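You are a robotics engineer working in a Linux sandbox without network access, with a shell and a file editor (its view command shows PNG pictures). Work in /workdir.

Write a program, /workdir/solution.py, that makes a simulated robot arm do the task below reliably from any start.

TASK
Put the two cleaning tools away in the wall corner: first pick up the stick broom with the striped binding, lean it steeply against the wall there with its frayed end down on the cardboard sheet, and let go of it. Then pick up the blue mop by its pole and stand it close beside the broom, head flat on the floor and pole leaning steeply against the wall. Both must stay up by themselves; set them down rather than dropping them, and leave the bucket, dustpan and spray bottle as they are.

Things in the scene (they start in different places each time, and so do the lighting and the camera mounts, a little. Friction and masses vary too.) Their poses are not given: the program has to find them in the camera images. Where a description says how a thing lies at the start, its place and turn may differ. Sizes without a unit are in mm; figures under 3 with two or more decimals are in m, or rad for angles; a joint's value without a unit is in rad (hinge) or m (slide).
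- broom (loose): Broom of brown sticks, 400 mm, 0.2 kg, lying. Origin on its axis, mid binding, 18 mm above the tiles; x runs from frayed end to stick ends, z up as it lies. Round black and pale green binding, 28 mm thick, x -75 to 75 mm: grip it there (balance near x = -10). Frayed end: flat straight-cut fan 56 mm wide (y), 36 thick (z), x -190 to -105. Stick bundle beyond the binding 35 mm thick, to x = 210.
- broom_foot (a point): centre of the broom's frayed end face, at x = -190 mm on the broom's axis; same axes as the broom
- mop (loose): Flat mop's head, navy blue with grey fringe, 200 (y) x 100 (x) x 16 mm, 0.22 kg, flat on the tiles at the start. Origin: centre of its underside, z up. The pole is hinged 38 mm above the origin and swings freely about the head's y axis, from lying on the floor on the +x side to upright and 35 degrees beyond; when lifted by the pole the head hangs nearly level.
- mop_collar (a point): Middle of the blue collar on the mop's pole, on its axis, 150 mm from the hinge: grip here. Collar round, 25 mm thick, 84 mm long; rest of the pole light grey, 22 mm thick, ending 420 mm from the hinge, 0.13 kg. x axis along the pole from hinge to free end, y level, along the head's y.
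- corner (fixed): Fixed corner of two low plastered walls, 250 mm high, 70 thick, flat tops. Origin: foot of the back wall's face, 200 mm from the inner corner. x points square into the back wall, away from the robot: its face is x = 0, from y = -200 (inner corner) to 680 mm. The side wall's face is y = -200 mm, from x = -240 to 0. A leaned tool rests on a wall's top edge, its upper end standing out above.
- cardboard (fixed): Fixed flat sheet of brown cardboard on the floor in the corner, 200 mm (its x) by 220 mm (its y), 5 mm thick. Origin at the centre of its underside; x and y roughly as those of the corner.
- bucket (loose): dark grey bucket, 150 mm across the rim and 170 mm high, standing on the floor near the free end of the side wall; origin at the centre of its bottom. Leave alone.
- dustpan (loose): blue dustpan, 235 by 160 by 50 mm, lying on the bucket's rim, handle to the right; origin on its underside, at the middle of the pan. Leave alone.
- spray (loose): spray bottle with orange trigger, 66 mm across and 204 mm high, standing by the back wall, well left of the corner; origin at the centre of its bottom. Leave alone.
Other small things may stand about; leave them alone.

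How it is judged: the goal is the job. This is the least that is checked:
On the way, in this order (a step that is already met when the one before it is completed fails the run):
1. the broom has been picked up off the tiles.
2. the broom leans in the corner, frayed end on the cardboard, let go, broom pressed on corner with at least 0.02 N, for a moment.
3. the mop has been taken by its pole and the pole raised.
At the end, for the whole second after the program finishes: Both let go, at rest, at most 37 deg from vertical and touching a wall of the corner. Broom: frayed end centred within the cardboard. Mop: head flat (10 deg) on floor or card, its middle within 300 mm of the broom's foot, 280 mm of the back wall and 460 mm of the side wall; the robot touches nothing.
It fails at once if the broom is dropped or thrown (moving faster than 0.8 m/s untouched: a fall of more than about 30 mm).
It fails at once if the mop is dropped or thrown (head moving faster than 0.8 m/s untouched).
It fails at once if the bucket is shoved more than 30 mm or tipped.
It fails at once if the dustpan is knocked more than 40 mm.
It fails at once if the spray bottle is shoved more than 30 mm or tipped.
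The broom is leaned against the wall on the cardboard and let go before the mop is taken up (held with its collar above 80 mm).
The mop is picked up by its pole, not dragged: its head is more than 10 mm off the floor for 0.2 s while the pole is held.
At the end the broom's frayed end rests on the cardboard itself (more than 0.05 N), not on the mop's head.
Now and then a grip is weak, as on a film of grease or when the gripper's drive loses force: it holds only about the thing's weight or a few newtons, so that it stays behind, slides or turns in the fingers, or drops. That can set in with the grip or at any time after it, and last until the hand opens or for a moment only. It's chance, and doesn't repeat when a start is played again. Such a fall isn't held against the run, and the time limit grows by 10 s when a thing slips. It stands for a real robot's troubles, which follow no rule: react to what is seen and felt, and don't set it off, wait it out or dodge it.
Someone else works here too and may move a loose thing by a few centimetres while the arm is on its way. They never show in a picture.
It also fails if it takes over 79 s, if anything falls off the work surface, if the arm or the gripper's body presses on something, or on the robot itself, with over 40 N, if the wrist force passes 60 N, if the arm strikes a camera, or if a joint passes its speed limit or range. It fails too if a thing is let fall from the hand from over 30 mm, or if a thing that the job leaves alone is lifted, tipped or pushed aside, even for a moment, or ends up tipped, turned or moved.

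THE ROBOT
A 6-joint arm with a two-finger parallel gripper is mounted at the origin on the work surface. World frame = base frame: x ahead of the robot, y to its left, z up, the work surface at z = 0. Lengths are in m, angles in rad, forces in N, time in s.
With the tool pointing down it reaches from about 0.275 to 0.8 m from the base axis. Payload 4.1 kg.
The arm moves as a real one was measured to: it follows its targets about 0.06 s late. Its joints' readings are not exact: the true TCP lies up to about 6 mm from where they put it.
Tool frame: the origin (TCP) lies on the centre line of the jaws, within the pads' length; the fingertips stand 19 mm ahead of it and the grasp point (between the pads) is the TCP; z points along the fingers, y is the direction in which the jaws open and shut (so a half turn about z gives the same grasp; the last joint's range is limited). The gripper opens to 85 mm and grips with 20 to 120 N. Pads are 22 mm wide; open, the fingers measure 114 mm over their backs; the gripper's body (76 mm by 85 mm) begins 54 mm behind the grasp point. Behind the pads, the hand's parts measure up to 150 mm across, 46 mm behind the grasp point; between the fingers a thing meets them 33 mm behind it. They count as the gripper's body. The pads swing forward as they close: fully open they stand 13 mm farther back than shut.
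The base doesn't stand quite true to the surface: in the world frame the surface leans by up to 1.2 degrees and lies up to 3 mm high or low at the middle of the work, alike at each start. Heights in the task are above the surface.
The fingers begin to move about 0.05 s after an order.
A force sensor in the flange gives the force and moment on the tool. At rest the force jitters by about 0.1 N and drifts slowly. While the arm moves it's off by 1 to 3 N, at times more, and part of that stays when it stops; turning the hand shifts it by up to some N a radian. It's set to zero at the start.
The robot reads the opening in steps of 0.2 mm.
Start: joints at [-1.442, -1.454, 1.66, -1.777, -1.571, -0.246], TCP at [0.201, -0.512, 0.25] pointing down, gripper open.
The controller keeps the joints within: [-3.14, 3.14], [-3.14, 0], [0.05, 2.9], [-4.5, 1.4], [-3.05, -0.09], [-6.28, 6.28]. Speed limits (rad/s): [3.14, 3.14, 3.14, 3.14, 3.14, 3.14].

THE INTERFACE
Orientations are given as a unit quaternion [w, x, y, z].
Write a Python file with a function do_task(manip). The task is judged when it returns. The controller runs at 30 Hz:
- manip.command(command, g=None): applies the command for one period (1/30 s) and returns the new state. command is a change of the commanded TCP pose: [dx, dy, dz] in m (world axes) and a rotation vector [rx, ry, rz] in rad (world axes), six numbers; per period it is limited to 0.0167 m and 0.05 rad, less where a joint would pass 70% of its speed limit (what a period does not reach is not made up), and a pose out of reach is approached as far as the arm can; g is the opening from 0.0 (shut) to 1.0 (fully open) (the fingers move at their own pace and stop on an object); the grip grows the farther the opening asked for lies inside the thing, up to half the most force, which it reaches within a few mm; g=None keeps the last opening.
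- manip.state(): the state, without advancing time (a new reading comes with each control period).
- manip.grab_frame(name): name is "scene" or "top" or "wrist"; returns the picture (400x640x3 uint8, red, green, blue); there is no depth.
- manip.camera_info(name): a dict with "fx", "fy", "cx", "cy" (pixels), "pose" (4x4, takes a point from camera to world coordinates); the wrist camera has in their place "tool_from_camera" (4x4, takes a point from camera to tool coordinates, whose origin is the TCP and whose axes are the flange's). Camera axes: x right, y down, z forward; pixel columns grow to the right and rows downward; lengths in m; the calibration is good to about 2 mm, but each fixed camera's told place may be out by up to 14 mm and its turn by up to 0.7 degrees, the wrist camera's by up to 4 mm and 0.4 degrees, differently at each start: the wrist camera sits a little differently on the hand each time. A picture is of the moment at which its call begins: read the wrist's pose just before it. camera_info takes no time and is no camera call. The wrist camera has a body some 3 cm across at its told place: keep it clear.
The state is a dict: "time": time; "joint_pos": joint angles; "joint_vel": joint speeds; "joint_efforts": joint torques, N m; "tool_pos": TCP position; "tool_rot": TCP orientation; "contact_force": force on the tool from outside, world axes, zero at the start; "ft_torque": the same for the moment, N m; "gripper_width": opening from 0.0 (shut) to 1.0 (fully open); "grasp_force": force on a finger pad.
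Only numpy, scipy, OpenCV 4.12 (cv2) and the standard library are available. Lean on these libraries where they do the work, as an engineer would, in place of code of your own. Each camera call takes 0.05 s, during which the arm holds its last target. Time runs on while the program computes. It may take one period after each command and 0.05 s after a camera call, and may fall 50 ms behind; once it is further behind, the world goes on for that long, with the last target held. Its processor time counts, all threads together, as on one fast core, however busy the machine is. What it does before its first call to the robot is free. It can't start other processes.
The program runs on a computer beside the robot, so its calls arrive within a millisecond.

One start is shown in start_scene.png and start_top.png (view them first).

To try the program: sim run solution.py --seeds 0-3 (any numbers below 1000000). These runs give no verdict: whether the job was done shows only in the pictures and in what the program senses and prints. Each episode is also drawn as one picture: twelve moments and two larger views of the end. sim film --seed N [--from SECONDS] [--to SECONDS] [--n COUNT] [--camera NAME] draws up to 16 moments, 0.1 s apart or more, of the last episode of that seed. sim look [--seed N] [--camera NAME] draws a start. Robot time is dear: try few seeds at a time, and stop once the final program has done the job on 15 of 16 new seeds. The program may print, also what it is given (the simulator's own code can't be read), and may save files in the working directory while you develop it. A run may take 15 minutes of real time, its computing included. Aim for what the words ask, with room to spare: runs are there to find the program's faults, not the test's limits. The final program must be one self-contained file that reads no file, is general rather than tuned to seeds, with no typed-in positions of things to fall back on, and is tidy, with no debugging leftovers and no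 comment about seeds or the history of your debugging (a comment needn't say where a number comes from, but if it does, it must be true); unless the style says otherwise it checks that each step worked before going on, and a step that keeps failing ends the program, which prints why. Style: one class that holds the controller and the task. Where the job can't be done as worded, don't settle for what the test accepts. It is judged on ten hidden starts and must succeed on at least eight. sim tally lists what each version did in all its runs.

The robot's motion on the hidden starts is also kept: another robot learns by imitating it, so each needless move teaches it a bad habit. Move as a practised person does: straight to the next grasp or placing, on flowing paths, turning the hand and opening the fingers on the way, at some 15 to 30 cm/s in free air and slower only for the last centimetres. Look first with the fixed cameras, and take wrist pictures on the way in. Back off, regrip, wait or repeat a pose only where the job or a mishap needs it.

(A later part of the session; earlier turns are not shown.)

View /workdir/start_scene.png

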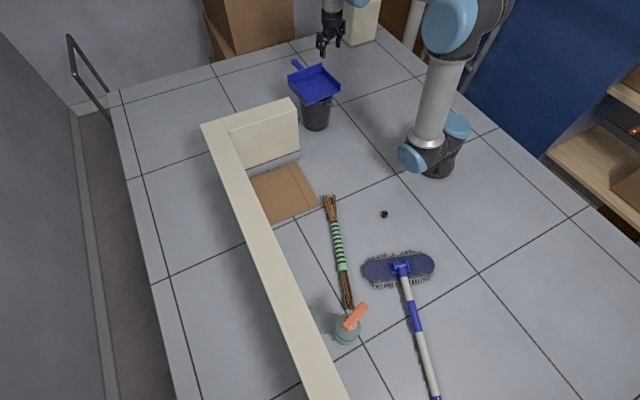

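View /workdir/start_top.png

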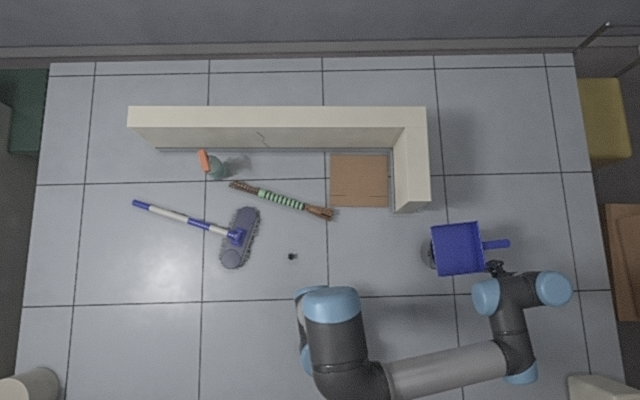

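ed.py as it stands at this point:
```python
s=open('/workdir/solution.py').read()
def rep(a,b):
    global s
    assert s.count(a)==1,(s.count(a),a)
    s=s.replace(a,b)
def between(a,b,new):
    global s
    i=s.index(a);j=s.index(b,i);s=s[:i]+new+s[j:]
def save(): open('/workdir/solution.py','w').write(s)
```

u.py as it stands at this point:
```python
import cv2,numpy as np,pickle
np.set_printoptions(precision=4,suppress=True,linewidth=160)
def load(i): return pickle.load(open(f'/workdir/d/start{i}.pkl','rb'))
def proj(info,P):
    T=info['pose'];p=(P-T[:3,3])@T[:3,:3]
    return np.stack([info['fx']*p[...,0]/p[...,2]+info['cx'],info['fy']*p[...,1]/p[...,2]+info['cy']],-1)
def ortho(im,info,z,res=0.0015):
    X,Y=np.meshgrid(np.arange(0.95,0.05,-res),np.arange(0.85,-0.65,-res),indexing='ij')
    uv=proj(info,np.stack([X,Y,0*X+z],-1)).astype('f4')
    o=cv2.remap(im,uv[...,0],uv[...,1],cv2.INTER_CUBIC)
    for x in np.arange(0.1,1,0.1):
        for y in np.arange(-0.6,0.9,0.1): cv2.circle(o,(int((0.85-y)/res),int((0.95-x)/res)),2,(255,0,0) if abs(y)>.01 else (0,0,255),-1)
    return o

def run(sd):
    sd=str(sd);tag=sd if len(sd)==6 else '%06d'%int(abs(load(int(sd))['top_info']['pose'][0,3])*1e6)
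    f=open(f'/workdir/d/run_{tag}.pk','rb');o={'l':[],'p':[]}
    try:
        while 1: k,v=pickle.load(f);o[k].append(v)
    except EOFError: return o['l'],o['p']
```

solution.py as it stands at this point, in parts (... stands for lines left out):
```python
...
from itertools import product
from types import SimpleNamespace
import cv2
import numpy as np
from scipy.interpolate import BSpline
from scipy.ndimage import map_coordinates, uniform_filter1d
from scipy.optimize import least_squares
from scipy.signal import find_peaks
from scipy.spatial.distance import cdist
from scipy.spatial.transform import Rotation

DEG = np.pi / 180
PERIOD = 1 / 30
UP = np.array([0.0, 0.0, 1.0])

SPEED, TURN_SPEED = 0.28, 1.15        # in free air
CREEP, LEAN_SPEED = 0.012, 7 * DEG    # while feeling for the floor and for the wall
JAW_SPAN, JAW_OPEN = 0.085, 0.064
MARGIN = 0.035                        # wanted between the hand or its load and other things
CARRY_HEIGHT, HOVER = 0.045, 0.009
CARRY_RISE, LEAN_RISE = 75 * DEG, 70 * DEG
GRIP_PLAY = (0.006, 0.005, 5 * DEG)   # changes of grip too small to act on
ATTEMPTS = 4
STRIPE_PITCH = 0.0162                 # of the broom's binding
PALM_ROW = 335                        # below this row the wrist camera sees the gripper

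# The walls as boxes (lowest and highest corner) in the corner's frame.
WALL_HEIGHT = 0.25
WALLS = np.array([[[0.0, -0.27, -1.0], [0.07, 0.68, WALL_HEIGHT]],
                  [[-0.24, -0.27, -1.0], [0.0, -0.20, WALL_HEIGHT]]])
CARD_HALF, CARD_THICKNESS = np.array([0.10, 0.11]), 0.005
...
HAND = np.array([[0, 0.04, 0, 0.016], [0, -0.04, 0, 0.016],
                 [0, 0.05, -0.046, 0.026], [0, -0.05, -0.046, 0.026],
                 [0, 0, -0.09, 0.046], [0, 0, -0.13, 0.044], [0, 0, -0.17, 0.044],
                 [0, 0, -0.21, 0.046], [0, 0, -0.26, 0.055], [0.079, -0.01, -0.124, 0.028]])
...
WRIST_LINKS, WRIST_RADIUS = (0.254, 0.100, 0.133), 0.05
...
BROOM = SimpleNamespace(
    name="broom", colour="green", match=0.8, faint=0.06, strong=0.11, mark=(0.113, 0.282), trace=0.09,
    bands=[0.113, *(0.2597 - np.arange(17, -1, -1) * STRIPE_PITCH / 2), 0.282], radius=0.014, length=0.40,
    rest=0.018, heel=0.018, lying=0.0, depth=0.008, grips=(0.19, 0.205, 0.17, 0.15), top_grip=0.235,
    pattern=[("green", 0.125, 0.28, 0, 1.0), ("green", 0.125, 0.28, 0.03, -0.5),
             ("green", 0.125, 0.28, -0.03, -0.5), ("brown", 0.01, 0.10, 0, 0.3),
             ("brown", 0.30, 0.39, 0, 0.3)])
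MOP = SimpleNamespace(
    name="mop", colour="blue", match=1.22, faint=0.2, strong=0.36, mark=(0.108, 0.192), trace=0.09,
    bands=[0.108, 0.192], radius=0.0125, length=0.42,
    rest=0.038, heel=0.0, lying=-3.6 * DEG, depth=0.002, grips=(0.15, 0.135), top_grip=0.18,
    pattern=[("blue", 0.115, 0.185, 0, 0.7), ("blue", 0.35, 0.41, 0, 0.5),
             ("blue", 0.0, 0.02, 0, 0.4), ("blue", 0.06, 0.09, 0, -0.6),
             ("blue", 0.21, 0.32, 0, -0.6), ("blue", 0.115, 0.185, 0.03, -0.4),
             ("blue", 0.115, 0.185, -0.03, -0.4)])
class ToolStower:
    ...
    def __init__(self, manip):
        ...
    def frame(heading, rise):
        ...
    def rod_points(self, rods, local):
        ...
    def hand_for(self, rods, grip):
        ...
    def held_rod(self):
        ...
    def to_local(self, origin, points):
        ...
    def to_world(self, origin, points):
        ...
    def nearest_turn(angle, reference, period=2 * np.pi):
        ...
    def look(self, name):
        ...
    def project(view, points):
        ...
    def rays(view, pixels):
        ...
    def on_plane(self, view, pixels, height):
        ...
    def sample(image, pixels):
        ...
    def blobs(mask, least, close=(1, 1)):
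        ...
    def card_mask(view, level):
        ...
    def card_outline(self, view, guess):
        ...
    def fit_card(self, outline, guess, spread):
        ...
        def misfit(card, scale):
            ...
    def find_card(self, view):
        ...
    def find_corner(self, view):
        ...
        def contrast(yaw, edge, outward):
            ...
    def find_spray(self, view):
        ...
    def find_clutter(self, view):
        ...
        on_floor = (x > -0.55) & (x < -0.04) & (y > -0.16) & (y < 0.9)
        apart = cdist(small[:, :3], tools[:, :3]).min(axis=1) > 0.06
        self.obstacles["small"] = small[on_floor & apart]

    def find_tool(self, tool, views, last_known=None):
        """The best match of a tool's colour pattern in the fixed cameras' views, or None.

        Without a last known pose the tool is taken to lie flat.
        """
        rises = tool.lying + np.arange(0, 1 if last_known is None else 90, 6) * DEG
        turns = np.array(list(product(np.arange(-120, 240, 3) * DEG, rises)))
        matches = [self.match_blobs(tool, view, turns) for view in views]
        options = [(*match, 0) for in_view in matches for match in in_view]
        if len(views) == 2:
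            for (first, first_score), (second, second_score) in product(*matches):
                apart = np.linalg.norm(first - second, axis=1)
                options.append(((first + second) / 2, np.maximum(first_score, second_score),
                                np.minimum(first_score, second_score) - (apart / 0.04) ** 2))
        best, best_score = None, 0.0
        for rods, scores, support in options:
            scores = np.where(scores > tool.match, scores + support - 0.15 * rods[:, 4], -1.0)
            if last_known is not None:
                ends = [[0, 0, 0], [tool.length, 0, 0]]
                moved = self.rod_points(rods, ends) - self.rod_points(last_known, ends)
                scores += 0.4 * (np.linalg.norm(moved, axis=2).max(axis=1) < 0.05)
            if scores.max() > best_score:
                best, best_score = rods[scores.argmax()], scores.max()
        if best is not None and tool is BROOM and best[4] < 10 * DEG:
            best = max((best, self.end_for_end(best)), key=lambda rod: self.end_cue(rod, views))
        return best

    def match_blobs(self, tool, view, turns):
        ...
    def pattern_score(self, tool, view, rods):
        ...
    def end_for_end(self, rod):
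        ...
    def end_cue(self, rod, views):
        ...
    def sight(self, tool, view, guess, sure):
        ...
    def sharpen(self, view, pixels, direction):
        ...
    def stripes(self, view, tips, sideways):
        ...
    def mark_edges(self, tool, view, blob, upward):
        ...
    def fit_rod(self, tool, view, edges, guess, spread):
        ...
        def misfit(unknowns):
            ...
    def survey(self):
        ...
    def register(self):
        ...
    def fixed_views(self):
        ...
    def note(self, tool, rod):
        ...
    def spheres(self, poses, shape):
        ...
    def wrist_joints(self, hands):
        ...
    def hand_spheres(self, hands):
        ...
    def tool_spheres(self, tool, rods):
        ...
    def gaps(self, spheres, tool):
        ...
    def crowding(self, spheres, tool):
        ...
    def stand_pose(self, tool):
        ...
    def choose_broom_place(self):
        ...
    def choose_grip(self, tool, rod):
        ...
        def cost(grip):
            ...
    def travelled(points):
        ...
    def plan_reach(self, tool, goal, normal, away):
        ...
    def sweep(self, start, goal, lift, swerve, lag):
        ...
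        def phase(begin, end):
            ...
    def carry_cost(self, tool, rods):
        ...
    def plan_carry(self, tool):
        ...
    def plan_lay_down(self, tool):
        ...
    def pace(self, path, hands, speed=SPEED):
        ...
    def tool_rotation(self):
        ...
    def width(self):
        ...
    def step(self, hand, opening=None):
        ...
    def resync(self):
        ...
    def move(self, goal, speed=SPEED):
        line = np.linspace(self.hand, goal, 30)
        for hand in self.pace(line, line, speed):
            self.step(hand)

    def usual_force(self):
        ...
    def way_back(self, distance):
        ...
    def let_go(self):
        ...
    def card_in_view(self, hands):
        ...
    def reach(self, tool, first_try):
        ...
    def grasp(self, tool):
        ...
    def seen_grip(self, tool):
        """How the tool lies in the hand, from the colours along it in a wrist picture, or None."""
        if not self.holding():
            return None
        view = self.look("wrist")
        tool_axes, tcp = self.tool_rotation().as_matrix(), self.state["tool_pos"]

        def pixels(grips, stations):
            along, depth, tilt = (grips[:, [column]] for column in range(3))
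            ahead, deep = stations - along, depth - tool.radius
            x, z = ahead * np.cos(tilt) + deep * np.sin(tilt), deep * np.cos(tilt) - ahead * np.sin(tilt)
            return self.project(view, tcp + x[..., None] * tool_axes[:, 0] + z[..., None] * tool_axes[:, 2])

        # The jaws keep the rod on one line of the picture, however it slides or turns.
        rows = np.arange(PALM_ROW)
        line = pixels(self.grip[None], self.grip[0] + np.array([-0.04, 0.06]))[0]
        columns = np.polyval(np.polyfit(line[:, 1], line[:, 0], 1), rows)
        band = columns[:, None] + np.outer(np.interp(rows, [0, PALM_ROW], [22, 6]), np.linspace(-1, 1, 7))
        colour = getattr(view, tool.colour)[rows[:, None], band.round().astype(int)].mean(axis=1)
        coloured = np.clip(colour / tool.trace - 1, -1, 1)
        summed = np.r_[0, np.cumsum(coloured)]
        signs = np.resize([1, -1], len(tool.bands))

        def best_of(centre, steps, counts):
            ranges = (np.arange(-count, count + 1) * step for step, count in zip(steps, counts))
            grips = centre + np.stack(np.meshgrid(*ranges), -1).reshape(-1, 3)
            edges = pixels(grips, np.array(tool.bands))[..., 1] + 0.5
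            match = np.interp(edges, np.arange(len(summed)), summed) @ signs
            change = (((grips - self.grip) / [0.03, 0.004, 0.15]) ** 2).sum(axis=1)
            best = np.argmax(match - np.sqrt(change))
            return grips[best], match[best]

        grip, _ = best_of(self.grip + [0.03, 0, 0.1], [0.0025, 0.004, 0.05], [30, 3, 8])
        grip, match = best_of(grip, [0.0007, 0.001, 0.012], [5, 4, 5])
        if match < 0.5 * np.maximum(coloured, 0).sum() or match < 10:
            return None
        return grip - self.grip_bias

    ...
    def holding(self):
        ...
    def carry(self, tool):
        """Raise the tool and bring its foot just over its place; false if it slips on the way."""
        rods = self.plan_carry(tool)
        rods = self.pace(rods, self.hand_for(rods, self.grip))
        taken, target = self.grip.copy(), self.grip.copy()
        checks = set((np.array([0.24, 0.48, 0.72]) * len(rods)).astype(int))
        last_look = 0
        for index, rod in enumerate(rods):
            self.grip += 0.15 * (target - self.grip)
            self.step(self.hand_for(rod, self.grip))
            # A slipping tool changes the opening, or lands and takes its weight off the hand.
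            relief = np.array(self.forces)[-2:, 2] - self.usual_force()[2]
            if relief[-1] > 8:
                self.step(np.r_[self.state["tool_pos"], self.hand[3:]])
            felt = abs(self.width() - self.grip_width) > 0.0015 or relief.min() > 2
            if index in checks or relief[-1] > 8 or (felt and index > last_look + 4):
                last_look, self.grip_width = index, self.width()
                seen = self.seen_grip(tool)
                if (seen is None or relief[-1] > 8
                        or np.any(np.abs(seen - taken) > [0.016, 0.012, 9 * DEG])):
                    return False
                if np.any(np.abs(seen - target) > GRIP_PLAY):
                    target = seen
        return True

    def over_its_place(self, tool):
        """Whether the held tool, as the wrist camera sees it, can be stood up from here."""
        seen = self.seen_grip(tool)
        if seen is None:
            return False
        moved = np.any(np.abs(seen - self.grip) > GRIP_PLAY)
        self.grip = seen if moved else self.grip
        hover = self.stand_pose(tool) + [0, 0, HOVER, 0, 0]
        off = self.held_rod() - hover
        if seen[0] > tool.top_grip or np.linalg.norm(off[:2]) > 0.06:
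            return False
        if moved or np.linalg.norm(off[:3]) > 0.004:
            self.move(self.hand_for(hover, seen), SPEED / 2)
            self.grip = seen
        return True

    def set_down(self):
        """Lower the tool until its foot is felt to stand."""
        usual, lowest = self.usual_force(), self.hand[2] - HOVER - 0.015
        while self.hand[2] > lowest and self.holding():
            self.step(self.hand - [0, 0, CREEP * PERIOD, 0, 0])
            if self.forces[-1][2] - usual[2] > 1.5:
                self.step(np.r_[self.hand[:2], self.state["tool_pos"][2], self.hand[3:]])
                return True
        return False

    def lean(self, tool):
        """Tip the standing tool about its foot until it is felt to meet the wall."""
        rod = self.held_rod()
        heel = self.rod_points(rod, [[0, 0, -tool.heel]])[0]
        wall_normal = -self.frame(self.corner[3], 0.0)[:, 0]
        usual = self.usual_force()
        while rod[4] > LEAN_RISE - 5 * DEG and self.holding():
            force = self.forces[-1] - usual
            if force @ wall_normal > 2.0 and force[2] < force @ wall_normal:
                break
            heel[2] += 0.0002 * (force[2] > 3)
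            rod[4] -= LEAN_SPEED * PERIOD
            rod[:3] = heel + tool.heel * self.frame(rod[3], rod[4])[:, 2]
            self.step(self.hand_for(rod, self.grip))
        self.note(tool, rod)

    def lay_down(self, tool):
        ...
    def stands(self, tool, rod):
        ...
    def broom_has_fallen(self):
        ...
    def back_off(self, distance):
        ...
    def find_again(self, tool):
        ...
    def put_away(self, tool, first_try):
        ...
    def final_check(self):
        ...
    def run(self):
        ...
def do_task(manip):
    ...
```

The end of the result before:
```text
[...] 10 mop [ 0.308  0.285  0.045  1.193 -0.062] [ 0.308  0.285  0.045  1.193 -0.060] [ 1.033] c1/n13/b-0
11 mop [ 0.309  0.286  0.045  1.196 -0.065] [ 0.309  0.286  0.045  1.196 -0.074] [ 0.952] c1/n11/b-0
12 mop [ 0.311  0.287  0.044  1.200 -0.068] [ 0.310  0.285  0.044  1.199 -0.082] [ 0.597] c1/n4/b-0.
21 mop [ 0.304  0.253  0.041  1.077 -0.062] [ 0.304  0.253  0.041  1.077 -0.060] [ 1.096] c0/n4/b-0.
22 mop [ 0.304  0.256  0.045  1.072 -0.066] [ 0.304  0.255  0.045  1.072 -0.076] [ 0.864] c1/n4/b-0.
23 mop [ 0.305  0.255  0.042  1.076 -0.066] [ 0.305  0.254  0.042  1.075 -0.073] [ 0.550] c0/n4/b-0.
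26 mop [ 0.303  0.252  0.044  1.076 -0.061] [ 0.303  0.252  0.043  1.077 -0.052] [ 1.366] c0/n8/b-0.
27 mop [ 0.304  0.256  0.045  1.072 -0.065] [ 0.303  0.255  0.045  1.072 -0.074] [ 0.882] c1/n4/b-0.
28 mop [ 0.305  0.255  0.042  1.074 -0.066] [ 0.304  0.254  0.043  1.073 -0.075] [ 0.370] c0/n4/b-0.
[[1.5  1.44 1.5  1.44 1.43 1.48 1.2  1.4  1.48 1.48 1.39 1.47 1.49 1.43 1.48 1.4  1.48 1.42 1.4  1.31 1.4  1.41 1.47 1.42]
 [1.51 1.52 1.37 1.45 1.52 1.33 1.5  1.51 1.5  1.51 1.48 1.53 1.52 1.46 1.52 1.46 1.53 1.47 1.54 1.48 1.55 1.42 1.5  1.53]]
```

```bash
cd /workdir; python3 - <<'E'
from ed import *
rep("        best, best_score = None, 0.0\n","        best, best_score = None, 0.0\n        least = 0.75 * tool.match if last_known is None else tool.match\n")
rep("scores > tool.match,","scores > least,")
rep("Without a last known pose the tool is taken to lie flat.","Without a last known pose the tool is taken to lie flat and in plain view.")
save()
E
cat > brief.sh <<'E'
grep -v -E "find_tool|register|stands|drawn|log " | sed -E 's/hand\[[^]]*\]//; s/  +/ /g; s/peaks \([^)]*\)//' | awk '/seen_grip|sight/{sub(/.*-> /,""); printf "%s", $0; n=1; next} {if(n)print ""; n=0; print}'
E
sim run dev.py --seeds 18-21 | tee last.txt | sh brief.sh
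```

```text
seed 18: stopped at 8.93 s: the force at the wrist passed 60 N (8.93 s, 0.07 s of it while the program computed)
 : {'wrist_N': 60.72, 'joint_speed': 0.44}; upsets: ['broom was moved 35 mm at 2.9 s']
 printed:
[ 0.459 -0.099 0.019 1.321 -0.001] [ 0.463 -0.101 0.021 1.345 -0. ] [ 0.463 -0.102 0.022 1.343 0.004] 
 4.58 p4 reach broom -> True w63.9 gf0
[0.15 0.007 0.524] 
 5.00 p5 grasp broom -> True w25.8 gf59 grip[0.15 0.008 0.524] bias[ 0. -0.001 0. ]
[0.15 0.008 0.512] [0.15 0.008 0.524] [0.117 0.008 0.524] 
 7.65 p8 carry broom -> False w25.8 gf60
[0.118 0.009 0.524] 
seed 19: ran (22.52 s, 0.17 s of it while the program computed)
 : {'wrist_N': 11.96, 'joint_speed': 0.42}
 printed:
[ 0.416 -0.142 0.017 1.252 -0.001] [ 0.413 -0.145 0.016 1.234 0.001] [ 0.414 -0.145 0.017 1.237 0.003] 
 4.58 p4 reach broom -> True w63.9 gf0
[0.189 0.006 0.45 ] 
 5.00 p5 grasp broom -> True w26.0 gf59 grip[0.19 0.008 0.436] bias[-0.002 -0.002 0.014]
[0.19 0.008 0.436] [0.189 0.008 0.46 ] [0.187 0.007 0.498] 
 7.93 p8 carry broom -> True w26.6 gf33
[0.189 0.008 0.484] 
 7.98 p9 over_its_place broom -> True 
 8.52 p9 set_down -> True w26.6 gf33 over=3.5mm
 9.48 p9 lean broom -> None w26.6 gf35 rise=68.2
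[ 0.356 0.274 0.037 1.751 -0.065] [ 0.357 0.272 0.036 1.746 -0.067] [ 0.358 0.272 0.037 1.749 -0.068] 
 13.90 p12 reach mop -> True w63.9 gf0
[0.152 0.002 0.398] 
 14.35 p13 grasp mop -> True w23.4 gf59 grip[0.15 0.002 0.436] bias[ 0.003 0. -0.038]
[0.151 0.002 0.436] [0.151 0.002 0.436] [0.151 0.002 0.424] 
 18.02 p18 carry mop -> True w23.4 gf59
[0.15 0.001 0.422] 
 18.07 p19 over_its_place mop -> True 
 18.77 p19 set_down -> True w23.4 gf59 over=1.1mm
 19.67 p19 lean mop -> None w23.4 gf60 rise=68.7
[ 0.612 0.148 0.038 -0.092 1.179] 
 The broom and the mop stand against the wall.
seed 20: ran (23.22 s, 0.13 s of it while the program computed)
 : {'wrist_N': 17.6, 'joint_speed': 0.41}; upsets: ['broom was moved 26 mm at 2.9 s']
 printed:
[ 0.494 -0.037 0.015 1.721 -0.002] [ 0.494 -0.036 0.021 1.706 -0.002] [ 0.496 -0.037 0.021 1.709 -0.006] 
 4.92 p4 reach broom -> True w63.9 gf0
[0.169 0.007 0.536] 
 5.33 p5 grasp broom -> True w26.0 gf59 grip[0.17 0.008 0.524] bias[-0.001 -0.001 0.012]
[0.169 0.008 0.524] [0.17 0.008 0.524] [0.169 0.008 0.524] 
 9.05 p8 carry broom -> True w26.0 gf59
[0.17 0.008 0.512] 
 9.10 p9 over_its_place broom -> True 
 9.67 p9 set_down -> True w26.0 gf60 over=3.1mm
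 10.23 p9 lean broom -> None w26.0 gf60 rise=71.0
[ 0.308 0.285 0.045 1.195 -0.063] [ 0.309 0.287 0.045 1.194 -0.066] [ 0.311 0.286 0.044 1.2 -0.072] 
 14.92 p12 reach mop -> True w63.9 gf0
[0.147 0.002 0.436] 
 15.37 p13 grasp mop -> True w23.0 gf59 grip[0.15 0.002 0.436] bias[-0.003 0. 0. ]
[0.152 0.003 0.436] [0.151 0.002 0.436] [0.151 0.002 0.424] 
 19.32 p18 carry mop -> True w23.0 gf59
[0.151 0.002 0.424] 
 19.37 p19 over_its_place mop -> True 
 19.77 p19 set_down -> True w23.0 gf59 over=4.7mm
 20.37 p19 lean mop -> None w23.0 gf61 rise=70.8
[ 0.59 -0.067 0.04 -0.016 1.231] 
 The broom and the mop stand against the wall.
seed 21: ran (21.12 s, 0.17 s of it while the program computed)
 : {'wrist_N': 36.18, 'joint_speed': 0.39}
 printed:
[ 0.432 -0.119 0.018 0.973 0.002] [ 0.431 -0.12 0.018 0.966 0.002] [ 0.432 -0.12 0.018 0.967 0.008] 
 4.55 p4 reach broom -> True w63.9 gf0
[0.187 0.006 0.448] 
 4.97 p5 grasp broom -> True w26.0 gf59 grip[0.19 0.008 0.436] bias[-0.003 -0.002 0.012]
[0.188 0.009 0.498] [0.188 0.009 0.498] [0.189 0.009 0.486] 
 7.81 p8 carry broom -> True w25.8 gf62
[0.19 0.01 0.474] 
 7.86 p9 over_its_place broom -> True 
 8.26 p9 set_down -> True w25.8 gf62 over=5.0mm
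 8.96 p9 lean broom -> None w25.8 gf65 rise=70.1
[ 0.445 0.285 0.044 1.154 -0.063] [ 0.445 0.286 0.045 1.154 -0.067] [ 0.446 0.285 0.044 1.156 -0.075] 
 13.31 p12 reach mop -> True w63.9 gf0
[0.152 0.004 0.41 ] 
 13.76 p13 grasp mop -> True w23.2 gf59 grip[0.15 0.002 0.436] bias[ 0.002 0.002 -0.026]
[0.147 0. 0.462] [0.146 0. 0.462] [0.147 0. 0.45 ] 
 17.29 p18 carry mop -> True w23.2 gf59
[0.15 0.002 0.424] 
 17.34 p19 over_its_place mop -> True 
 17.71 p19 set_down -> True w23.2 gf59 over=5.1mm
 18.27 p19 lean mop -> None w23.2 gf60 rise=71.0
[ 0.659 0.056 0.038 -0.1 1.218] 
 The broom and the mop stand against the wall.
4 run
```

```bash
cd /workdir; cat > forces.py <<'E'
from u import *
import sys
np.set_printoptions(precision=1,linewidth=200)
for sd in sys.argv[1:]:
    log,_=run(sd);F=np.array([l[2]['contact_force'] for l in log]);t=np.array([l[2]['time'] for l in log])
    from scipy.ndimage import median_filter
    D=F-median_filter(F,(41,1),mode='nearest');print('seed',sd)
    for i in np.where(np.linalg.norm(D,axis=1)>6.5)[0]: s=log[i][2];print(f"  {t[i]:.2f}",D[i],f"z{s['tool_pos'][2]*1000:.1f} w{s['gripper_width']*85:.1f} gf{s['grasp_force']:.0f}")
E
python3 forces.py 19 20 21; python3 -c "
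from u import *
log,_=run(19)
print([(round(l[2]['time'],1),round(l[2]['grasp_force']),round(l[2]['gripper_width']*85,1)) for l in log if 5<l[2]['time']<10][::4])"
```

```text
seed 19
  4.85 [ 5.5 -1.6  5.8] z26.1 w33.4 gf3
  4.88 [ 5.3 -1.9  8.1] z26.4 w28.6 gf4
  4.92 [ 1.5  1.1 13.3] z26.6 w26.1 gf62
  4.95 [ 2.9 -0.2  8. ] z26.7 w26.0 gf61
  14.23 [-2.7  1.  12.6] z29.3 w23.7 gf43
  19.70 [-9.9  0.7  3.9] z180.8 w23.4 gf60
seed 20
  10.27 [-10.    0.4   4.9] z178.7 w26.0 gf61
  15.25 [-0.7  1.2 11.2] z35.1 w23.7 gf37
  20.37 [-19.8   0.7   9.1] z186.6 w23.0 gf61
  20.40 [-19.2   0.7   8.7] z186.8 w23.0 gf62
seed 21
  8.96 [-27.3   5.6  11.2] z199.9 w25.8 gf65
  8.99 [-43.1   8.6  14.6] z199.9 w25.8 gf66
  9.03 [-6.7  0.2  4.7] z200.0 w27.3 gf15
  13.64 [-4.   3.5 10.5] z35.1 w23.7 gf39
  18.31 [-11.2   1.1   3.6] z187.4 w23.2 gf60
[(5.1, 61, 26.0), (5.2, 40, 26.4), (5.3, 34, 26.6), (5.5, 34, 26.6), (5.6, 34, 26.6), (5.8, 34, 26.6), (5.9, 34, 26.6), (6.1, 34, 26.6), (6.2, 34, 26.6), (6.3, 34, 26.6), (6.5, 34, 26.6), (6.7, 34, 26.6), (6.8, 34, 26.6), (6.9, 34, 26.6), (7.0, 34, 26.6), (7.2, 34, 26.6), (7.4, 33, 26.6), (7.5, 33, 26.6), (7.6, 33, 26.6), (7.8, 33, 26.6), (7.9, 33, 26.6), (8.1, 33, 26.6), (8.2, 33, 26.6), (8.3, 33, 26.6), (8.5, 34, 26.6), (8.6, 33, 26.6), (8.8, 33, 26.6), (8.9, 34, 26.6), (9.0, 34, 26.6), (9.2, 34, 26.6), (9.3, 34, 26.6), (9.4, 34, 26.6), (9.6, 0, 28.1), (9.7, 0, 47.2), (9.8, 0, 63.8), (9.9, 0, 63.9)]
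```

```bash
cd /workdir; python3 - <<'E'
from ed import *
rep("0.012, 7 * DEG ","0.012, 3.5 * DEG")
rep("75 * DEG, 70 * DEG","74.5 * DEG, 70 * DEG")
rep("""        coloured = np.clip(colour / tool.trace - 1, -1, 1)
""","""        coloured = np.clip(colour / tool.trace - 1, -1, 1)
        if tool is BROOM:
            coloured[FINGER_ROW:] *= 0.2  # between the fingers the stripes run together
""")
rep("PALM_ROW = 335                        # below this row the wrist camera sees the gripper","FINGER_ROW, PALM_ROW = 245, 335       # where these begin in the wrist camera's picture")
rep("self.grip + [0.03, 0, 0.1], [0.0025, 0.004, 0.05], [30, 3, 8])","self.grip + [0.05, 0, 0.1], [0.0025, 0.004, 0.05], [24, 3, 8])")
rep("""        grip, _ = best_of(""","""        # A rod slides towards its foot, if at all, so the coarse search looks mostly that way.
        grip, _ = best_of(""")
rep('''        line = np.linspace(self.hand, goal, 30)
        for hand in self.pace(line, line, speed):
            self.step(hand)
''','''        """Move in a straight line; false if the hand had to stop because it met something."""
        line = np.linspace(self.hand, goal, 30)
        for hand in self.pace(line, line, speed):
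            self.step(hand)
            if speed < SPEED and np.linalg.norm(self.forces[-1] - self.usual_force()) > 6:
                self.stop_short()
                return False
        return True

    def stop_short(self):
        """Take back the lead that the commands have over the arm."""
        self.step(np.r_[self.state["tool_pos"], self.hand[3:]])
''')
rep('''                self.step(np.r_[self.state["tool_pos"], self.hand[3:]])
            felt''','''                self.stop_short()
            felt''')
rep('''                self.step(np.r_[self.hand[:2], self.state["tool_pos"][2], self.hand[3:]])
''','''                self.stop_short()
''')
rep('''        if moved or np.linalg.norm(off[:3]) > 0.004:
            self.move(self.hand_for(hover, seen), SPEED / 2)
            self.grip = seen
        return True
''','''        if moved or np.linalg.norm(off[:3]) > 0.005:
            return self.move(self.hand_for(hover, self.grip), 0.05)
        return True
''')
rep('''force[2] < force @ wall_normal:
                break''','''force[2] < force @ wall_normal:
                self.stop_short()
                break''')
save()
E
OMP_NUM_THREADS=1 python3 replay.py 18 | grep grip; sim run dev.py --seeds 1-6 | tee last.txt | sh brief.sh
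```

```text
5 broom grip None 22ms
6 broom grip None 22ms
7 broom grip None 26ms
8 broom grip None 27ms
9 broom grip None 25ms
seed 1: ran (23.97 s, 0.17 s of it while the program computed)
 : {'wrist_N': 7.08, 'joint_speed': 0.39}
 printed:
[ 0.392 -0.143 0.019 1.15 -0. ] [ 0.393 -0.146 0.019 1.152 -0.001] [ 0.39 -0.144 0.019 1.134 0.004] 
 4.52 p4 reach broom -> True w63.9 gf0
[0.189 0.007 0.436] 
 4.93 p5 grasp broom -> True w26.0 gf59 grip[0.19 0.008 0.436] bias[-0.001 -0.001 0. ]
[0.189 0.008 0.448] [0.189 0.008 0.448] [0.189 0.008 0.448] [0.189 0.008 0.448] [0.184 0.007 0.526] 
 7.93 p10 carry broom -> True w26.0 gf59
[0.188 0.007 0.462] 
 7.98 p11 over_its_place broom -> True 
 8.52 p11 set_down -> True w26.0 gf59 over=3.4mm
 9.62 p11 lean broom -> None w26.0 gf60 rise=70.8
[ 0.409 0.347 0.045 1.528 -0.064] [ 0.409 0.348 0.046 1.522 -0.07 ] [ 0.411 0.347 0.045 1.528 -0.082] 
 14.37 p14 reach mop -> True w63.9 gf0
[0.148 0.002 0.424] 
 14.82 p15 grasp mop -> True w23.2 gf59 grip[0.15 0.002 0.436] bias[-0.002 0. -0.012]
[0.15 0.002 0.448] [0.15 0.002 0.448] [0.15 0.002 0.436] [0.148 0.001 0.436] 
 18.93 p21 carry mop -> True w23.2 gf59
[0.149 0.001 0.422] 
 18.98 p22 over_its_place mop -> True 
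 19.62 p22 set_down -> True w23.2 gf59 over=2.0mm
 21.12 p22 lean mop -> None w23.2 gf60 rise=69.4
[ 0.567 0.018 0.037 -0.014 1.197] 
 The broom and the mop stand against the wall.
seed 2: ran (24.94 s, 0.19 s of it while the program computed)
 : {'wrist_N': 6.51, 'joint_speed': 0.55}; upsets: ['broom was moved 19 mm at 2.7 s']
 printed:
[ 0.389 -0.226 0.017 1.214 -0.001] [ 0.389 -0.227 0.017 1.207 0.002] [ 0.39 -0.227 0.018 1.207 -0. ] 
 4.37 p4 reach broom -> True w63.9 gf0
[0.184 0.004 0.572] 
 4.78 p5 grasp broom -> True w26.0 gf59 grip[0.19 0.008 0.524] bias[-0.006 -0.004 0.048]
[0.19 0.008 0.524] [0.189 0.007 0.528] [0.19 0.007 0.512] 
 8.35 p8 carry broom -> True w26.0 gf59
[0.19 0.007 0.512] 
 8.40 p9 over_its_place broom -> True 
 9.27 p9 set_down -> True w26.0 gf59 over=-0.5mm
 10.47 p9 lean broom -> None w26.0 gf60 rise=70.4
[ 0.409 0.352 0.044 1.041 -0.063] [ 0.41 0.352 0.044 1.043 -0.066] [ 0.41 0.351 0.044 1.039 -0.072] 
 15.42 p12 reach mop -> True w63.9 gf0
[0.153 0.004 0.398] 
 15.87 p13 grasp mop -> True w23.2 gf59 grip[0.15 0.002 0.436] bias[ 0.003 0.002 -0.038]
[0.147 0. 0.462] [0.146 0. 0.462] [0.149 0.001 0.436] 
 19.98 p18 carry mop -> True w23.2 gf59
[0.149 0.001 0.436] 
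 20.02 p19 over_its_place mop -> True 
 20.96 p19 set_down -> True w23.2 gf59 over=-1.6mm
 22.09 p19 lean mop -> None w23.2 gf60 rise=70.6
[ 0.556 -0.103 0.037 -0.029 1.227] 
 The broom and the mop stand against the wall.
seed 3: ran (22.34 s, 0.06 s of it while the program computed)
 : {'wrist_N': 10.45, 'joint_speed': 0.44}; upsets: ['broom was moved 25 mm at 2.3 s']
 printed:
[ 0.41 -0.106 0.019 1.253 -0.001] [ 0.413 -0.108 0.019 1.264 -0.003] [ 0.414 -0.108 0.02 1.263 -0.004] 
 4.54 p4 reach broom -> True w63.9 gf0
[0.186 0.005 0.474] 
 4.96 p5 grasp broom -> True w26.0 gf59 grip[0.19 0.008 0.436] bias[-0.004 -0.003 0.038]
[0.189 0.007 0.436] [0.19 0.008 0.424] [0.19 0.008 0.422] 
 7.78 p8 carry broom -> True w26.0 gf59
[0.189 0.007 0.436] 
 7.83 p9 over_its_place broom -> True 
 8.29 p9 set_down -> True w26.0 gf59 over=4.2mm
 9.66 p9 lean broom -> None w26.0 gf61 rise=69.8
[ 0.338 0.297 0.042 0.938 -0.063] [ 0.342 0.297 0.044 0.947 -0.067] [ 0.341 0.298 0.044 0.935 -0.076] 
 13.84 p12 reach mop -> True w63.9 gf0
[0.152 0.004 0.41 ] 
 14.29 p13 grasp mop -> True w23.2 gf59 grip[0.15 0.002 0.436] bias[ 0.002 0.002 -0.026]
[0.147 0. 0.462] [0.147 0. 0.462] [0.147 0. 0.45 ] 
 17.61 p18 carry mop -> True w23.2 gf59
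[0.147 0. 0.45 ] 
 17.66 p19 over_its_place mop -> True 
 18.02 p19 set_down -> True w23.2 gf59 over=5.1mm
 19.49 p19 lean mop -> None w23.2 gf60 rise=69.5
[ 0.612 0.117 0.042 -0.066 1.227] 
 The broom and the mop stand against the wall.
seed 4: ran (21.92 s, 0.13 s of it while the program computed)
 : {'wrist_N': 6.09, 'joint_speed': 0.38}
 printed:
[ 0.422 -0.13 0.015 0.926 -0.001] [ 0.424 -0.133 0.016 0.932 -0. ] [ 0.424 -0.134 0.016 0.927 -0.002] 
 4.42 p4 reach broom -> True w63.9 gf0
[0.187 0.006 0.46 ] 
 4.84 p5 grasp broom -> True w26.1 gf59 grip[0.19 0.008 0.436] bias[-0.003 -0.002 0.024]
[0.189 0.007 0.436] [0.186 0.008 0.502] [0.186 0.008 0.502] 
 7.68 p8 carry broom -> True w26.1 gf59
[0.189 0.008 0.436] 
 7.73 p9 over_its_place broom -> True 
 8.17 p9 set_down -> True w26.1 gf59 over=4.6mm
 9.60 p9 lean broom -> None w26.1 gf60 rise=69.6
[ 0.408 0.217 0.041 0.932 -0.063] [ 0.409 0.217 0.041 0.931 -0.067] [ 0.41 0.217 0.041 0.932 -0.075] 
 13.72 p12 reach mop -> True w63.9 gf0
[0.152 0.004 0.41 ] 
 14.17 p13 grasp mop -> True w23.4 gf59 grip[0.15 0.002 0.436] bias[ 0.002 0.002 -0.026]
[0.146 0. 0.462] [0.146 0. 0.462] [0.15 0.002 0.436] 
 17.52 p18 carry mop -> True w23.4 gf59
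[0.15 0.002 0.424] 
 17.57 p19 over_its_place mop -> True 
 17.83 p19 set_down -> True w23.4 gf59 over=6.3mm
 19.07 p19 lean mop -> None w23.4 gf60 rise=70.3
[ 0.654 0.012 0.039 -0.122 1.22 ] 
 The broom and the mop stand against the wall.
seed 5: ran (22.64 s, 0.06 s of it while the program computed)
 : {'wrist_N': 7.0, 'joint_speed': 0.46}
 printed:
[ 0.417 -0.218 0.014 1.115 -0.001] [ 0.417 -0.219 0.014 1.112 -0.001] [ 0.418 -0.219 0.015 1.113 0.002] 
 4.34 p4 reach broom -> True w63.9 gf0
[0.187 0.005 0.46 ] 
 4.76 p5 grasp broom -> True w26.1 gf59 grip[0.19 0.008 0.436] bias[-0.003 -0.003 0.024]
[0.191 0.009 0.426] [0.191 0.009 0.426] [0.191 0.009 0.426] 
 7.47 p8 carry broom -> True w26.1 gf59
[0.191 0.009 0.426] 
 7.53 p9 over_its_place broom -> True 
 7.92 p9 set_down -> True w26.1 gf59 over=4.9mm
 9.39 p9 lean broom -> None w26.1 gf60 rise=69.5
[ 0.33 0.271 0.039 1.505 -0.063] [ 0.329 0.271 0.039 1.503 -0.066] [ 0.33 0.271 0.039 1.506 -0.076] 
 13.91 p12 reach mop -> True w63.9 gf0
[0.152 0.004 0.398] 
 14.36 p13 grasp mop -> True w23.4 gf59 grip[0.15 0.002 0.436] bias[ 0.002 0.002 -0.038]
[0.147 0. 0.474] [0.146 0. 0.474] [0.149 0.002 0.448] 
 18.01 p18 carry mop -> True w23.4 gf59
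[0.15 0.002 0.436] 
 18.06 p19 over_its_place mop -> True 
 18.43 p19 set_down -> True w23.4 gf59 over=5.0mm
 19.79 p19 lean mop -> None w23.4 gf60 rise=69.8
[ 0.639 0.029 0.04 -0.017 1.2 ] 
 The broom and the mop stand against the wall.
seed 6: ran (23.67 s, 0.06 s of it while the program computed)
 : {'wrist_N': 7.18, 'joint_speed': 0.54}
 printed:
[ 0.49 -0.199 0.02 1.452 0.002] [ 0.489 -0.2 0.021 1.445 -0. ] [ 0.491 -0.201 0.021 1.45 0.001] 
 4.58 p4 reach broom -> True w63.9 gf0
[0.187 0.006 0.448] 
 4.99 p5 grasp broom -> True w25.8 gf59 grip[0.19 0.008 0.436] bias[-0.003 -0.002 0.012]
[0.189 0.007 0.448] [0.189 0.007 0.448] [0.19 0.008 0.436] 
 8.38 p8 carry broom -> True w25.8 gf59
[0.19 0.008 0.436] 
 8.43 p9 over_its_place broom -> True 
 8.99 p9 set_down -> True w25.8 gf60 over=3.0mm
 10.03 p9 lean broom -> None w25.8 gf60 rise=71.0
[ 0.448 0.319 0.047 1.149 -0.062] [ 0.449 0.319 0.047 1.151 -0.066] [ 0.45 0.319 0.047 1.149 -0.074] 
 14.78 p12 reach mop -> True w63.9 gf0
[0.152 0.004 0.41 ] 
 15.22 p13 grasp mop -> True w23.0 gf59 grip[0.15 0.002 0.436] bias[ 0.002 0.002 -0.026]
[0.147 0. 0.462] [0.147 0. 0.462] [0.148 0. 0.436] 
 19.11 p18 carry mop -> True w23.0 gf59
[0.148 0. 0.436] 
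 19.16 p19 over_its_place mop -> True 
 19.66 p19 set_down -> True w23.0 gf59 over=3.4mm
 20.82 p19 lean mop -> None w23.0 gf60 rise=70.5
[ 0.626 -0.087 0.039 0.008 1.217] 
 The broom and the mop stand against the wall.
6 run
```

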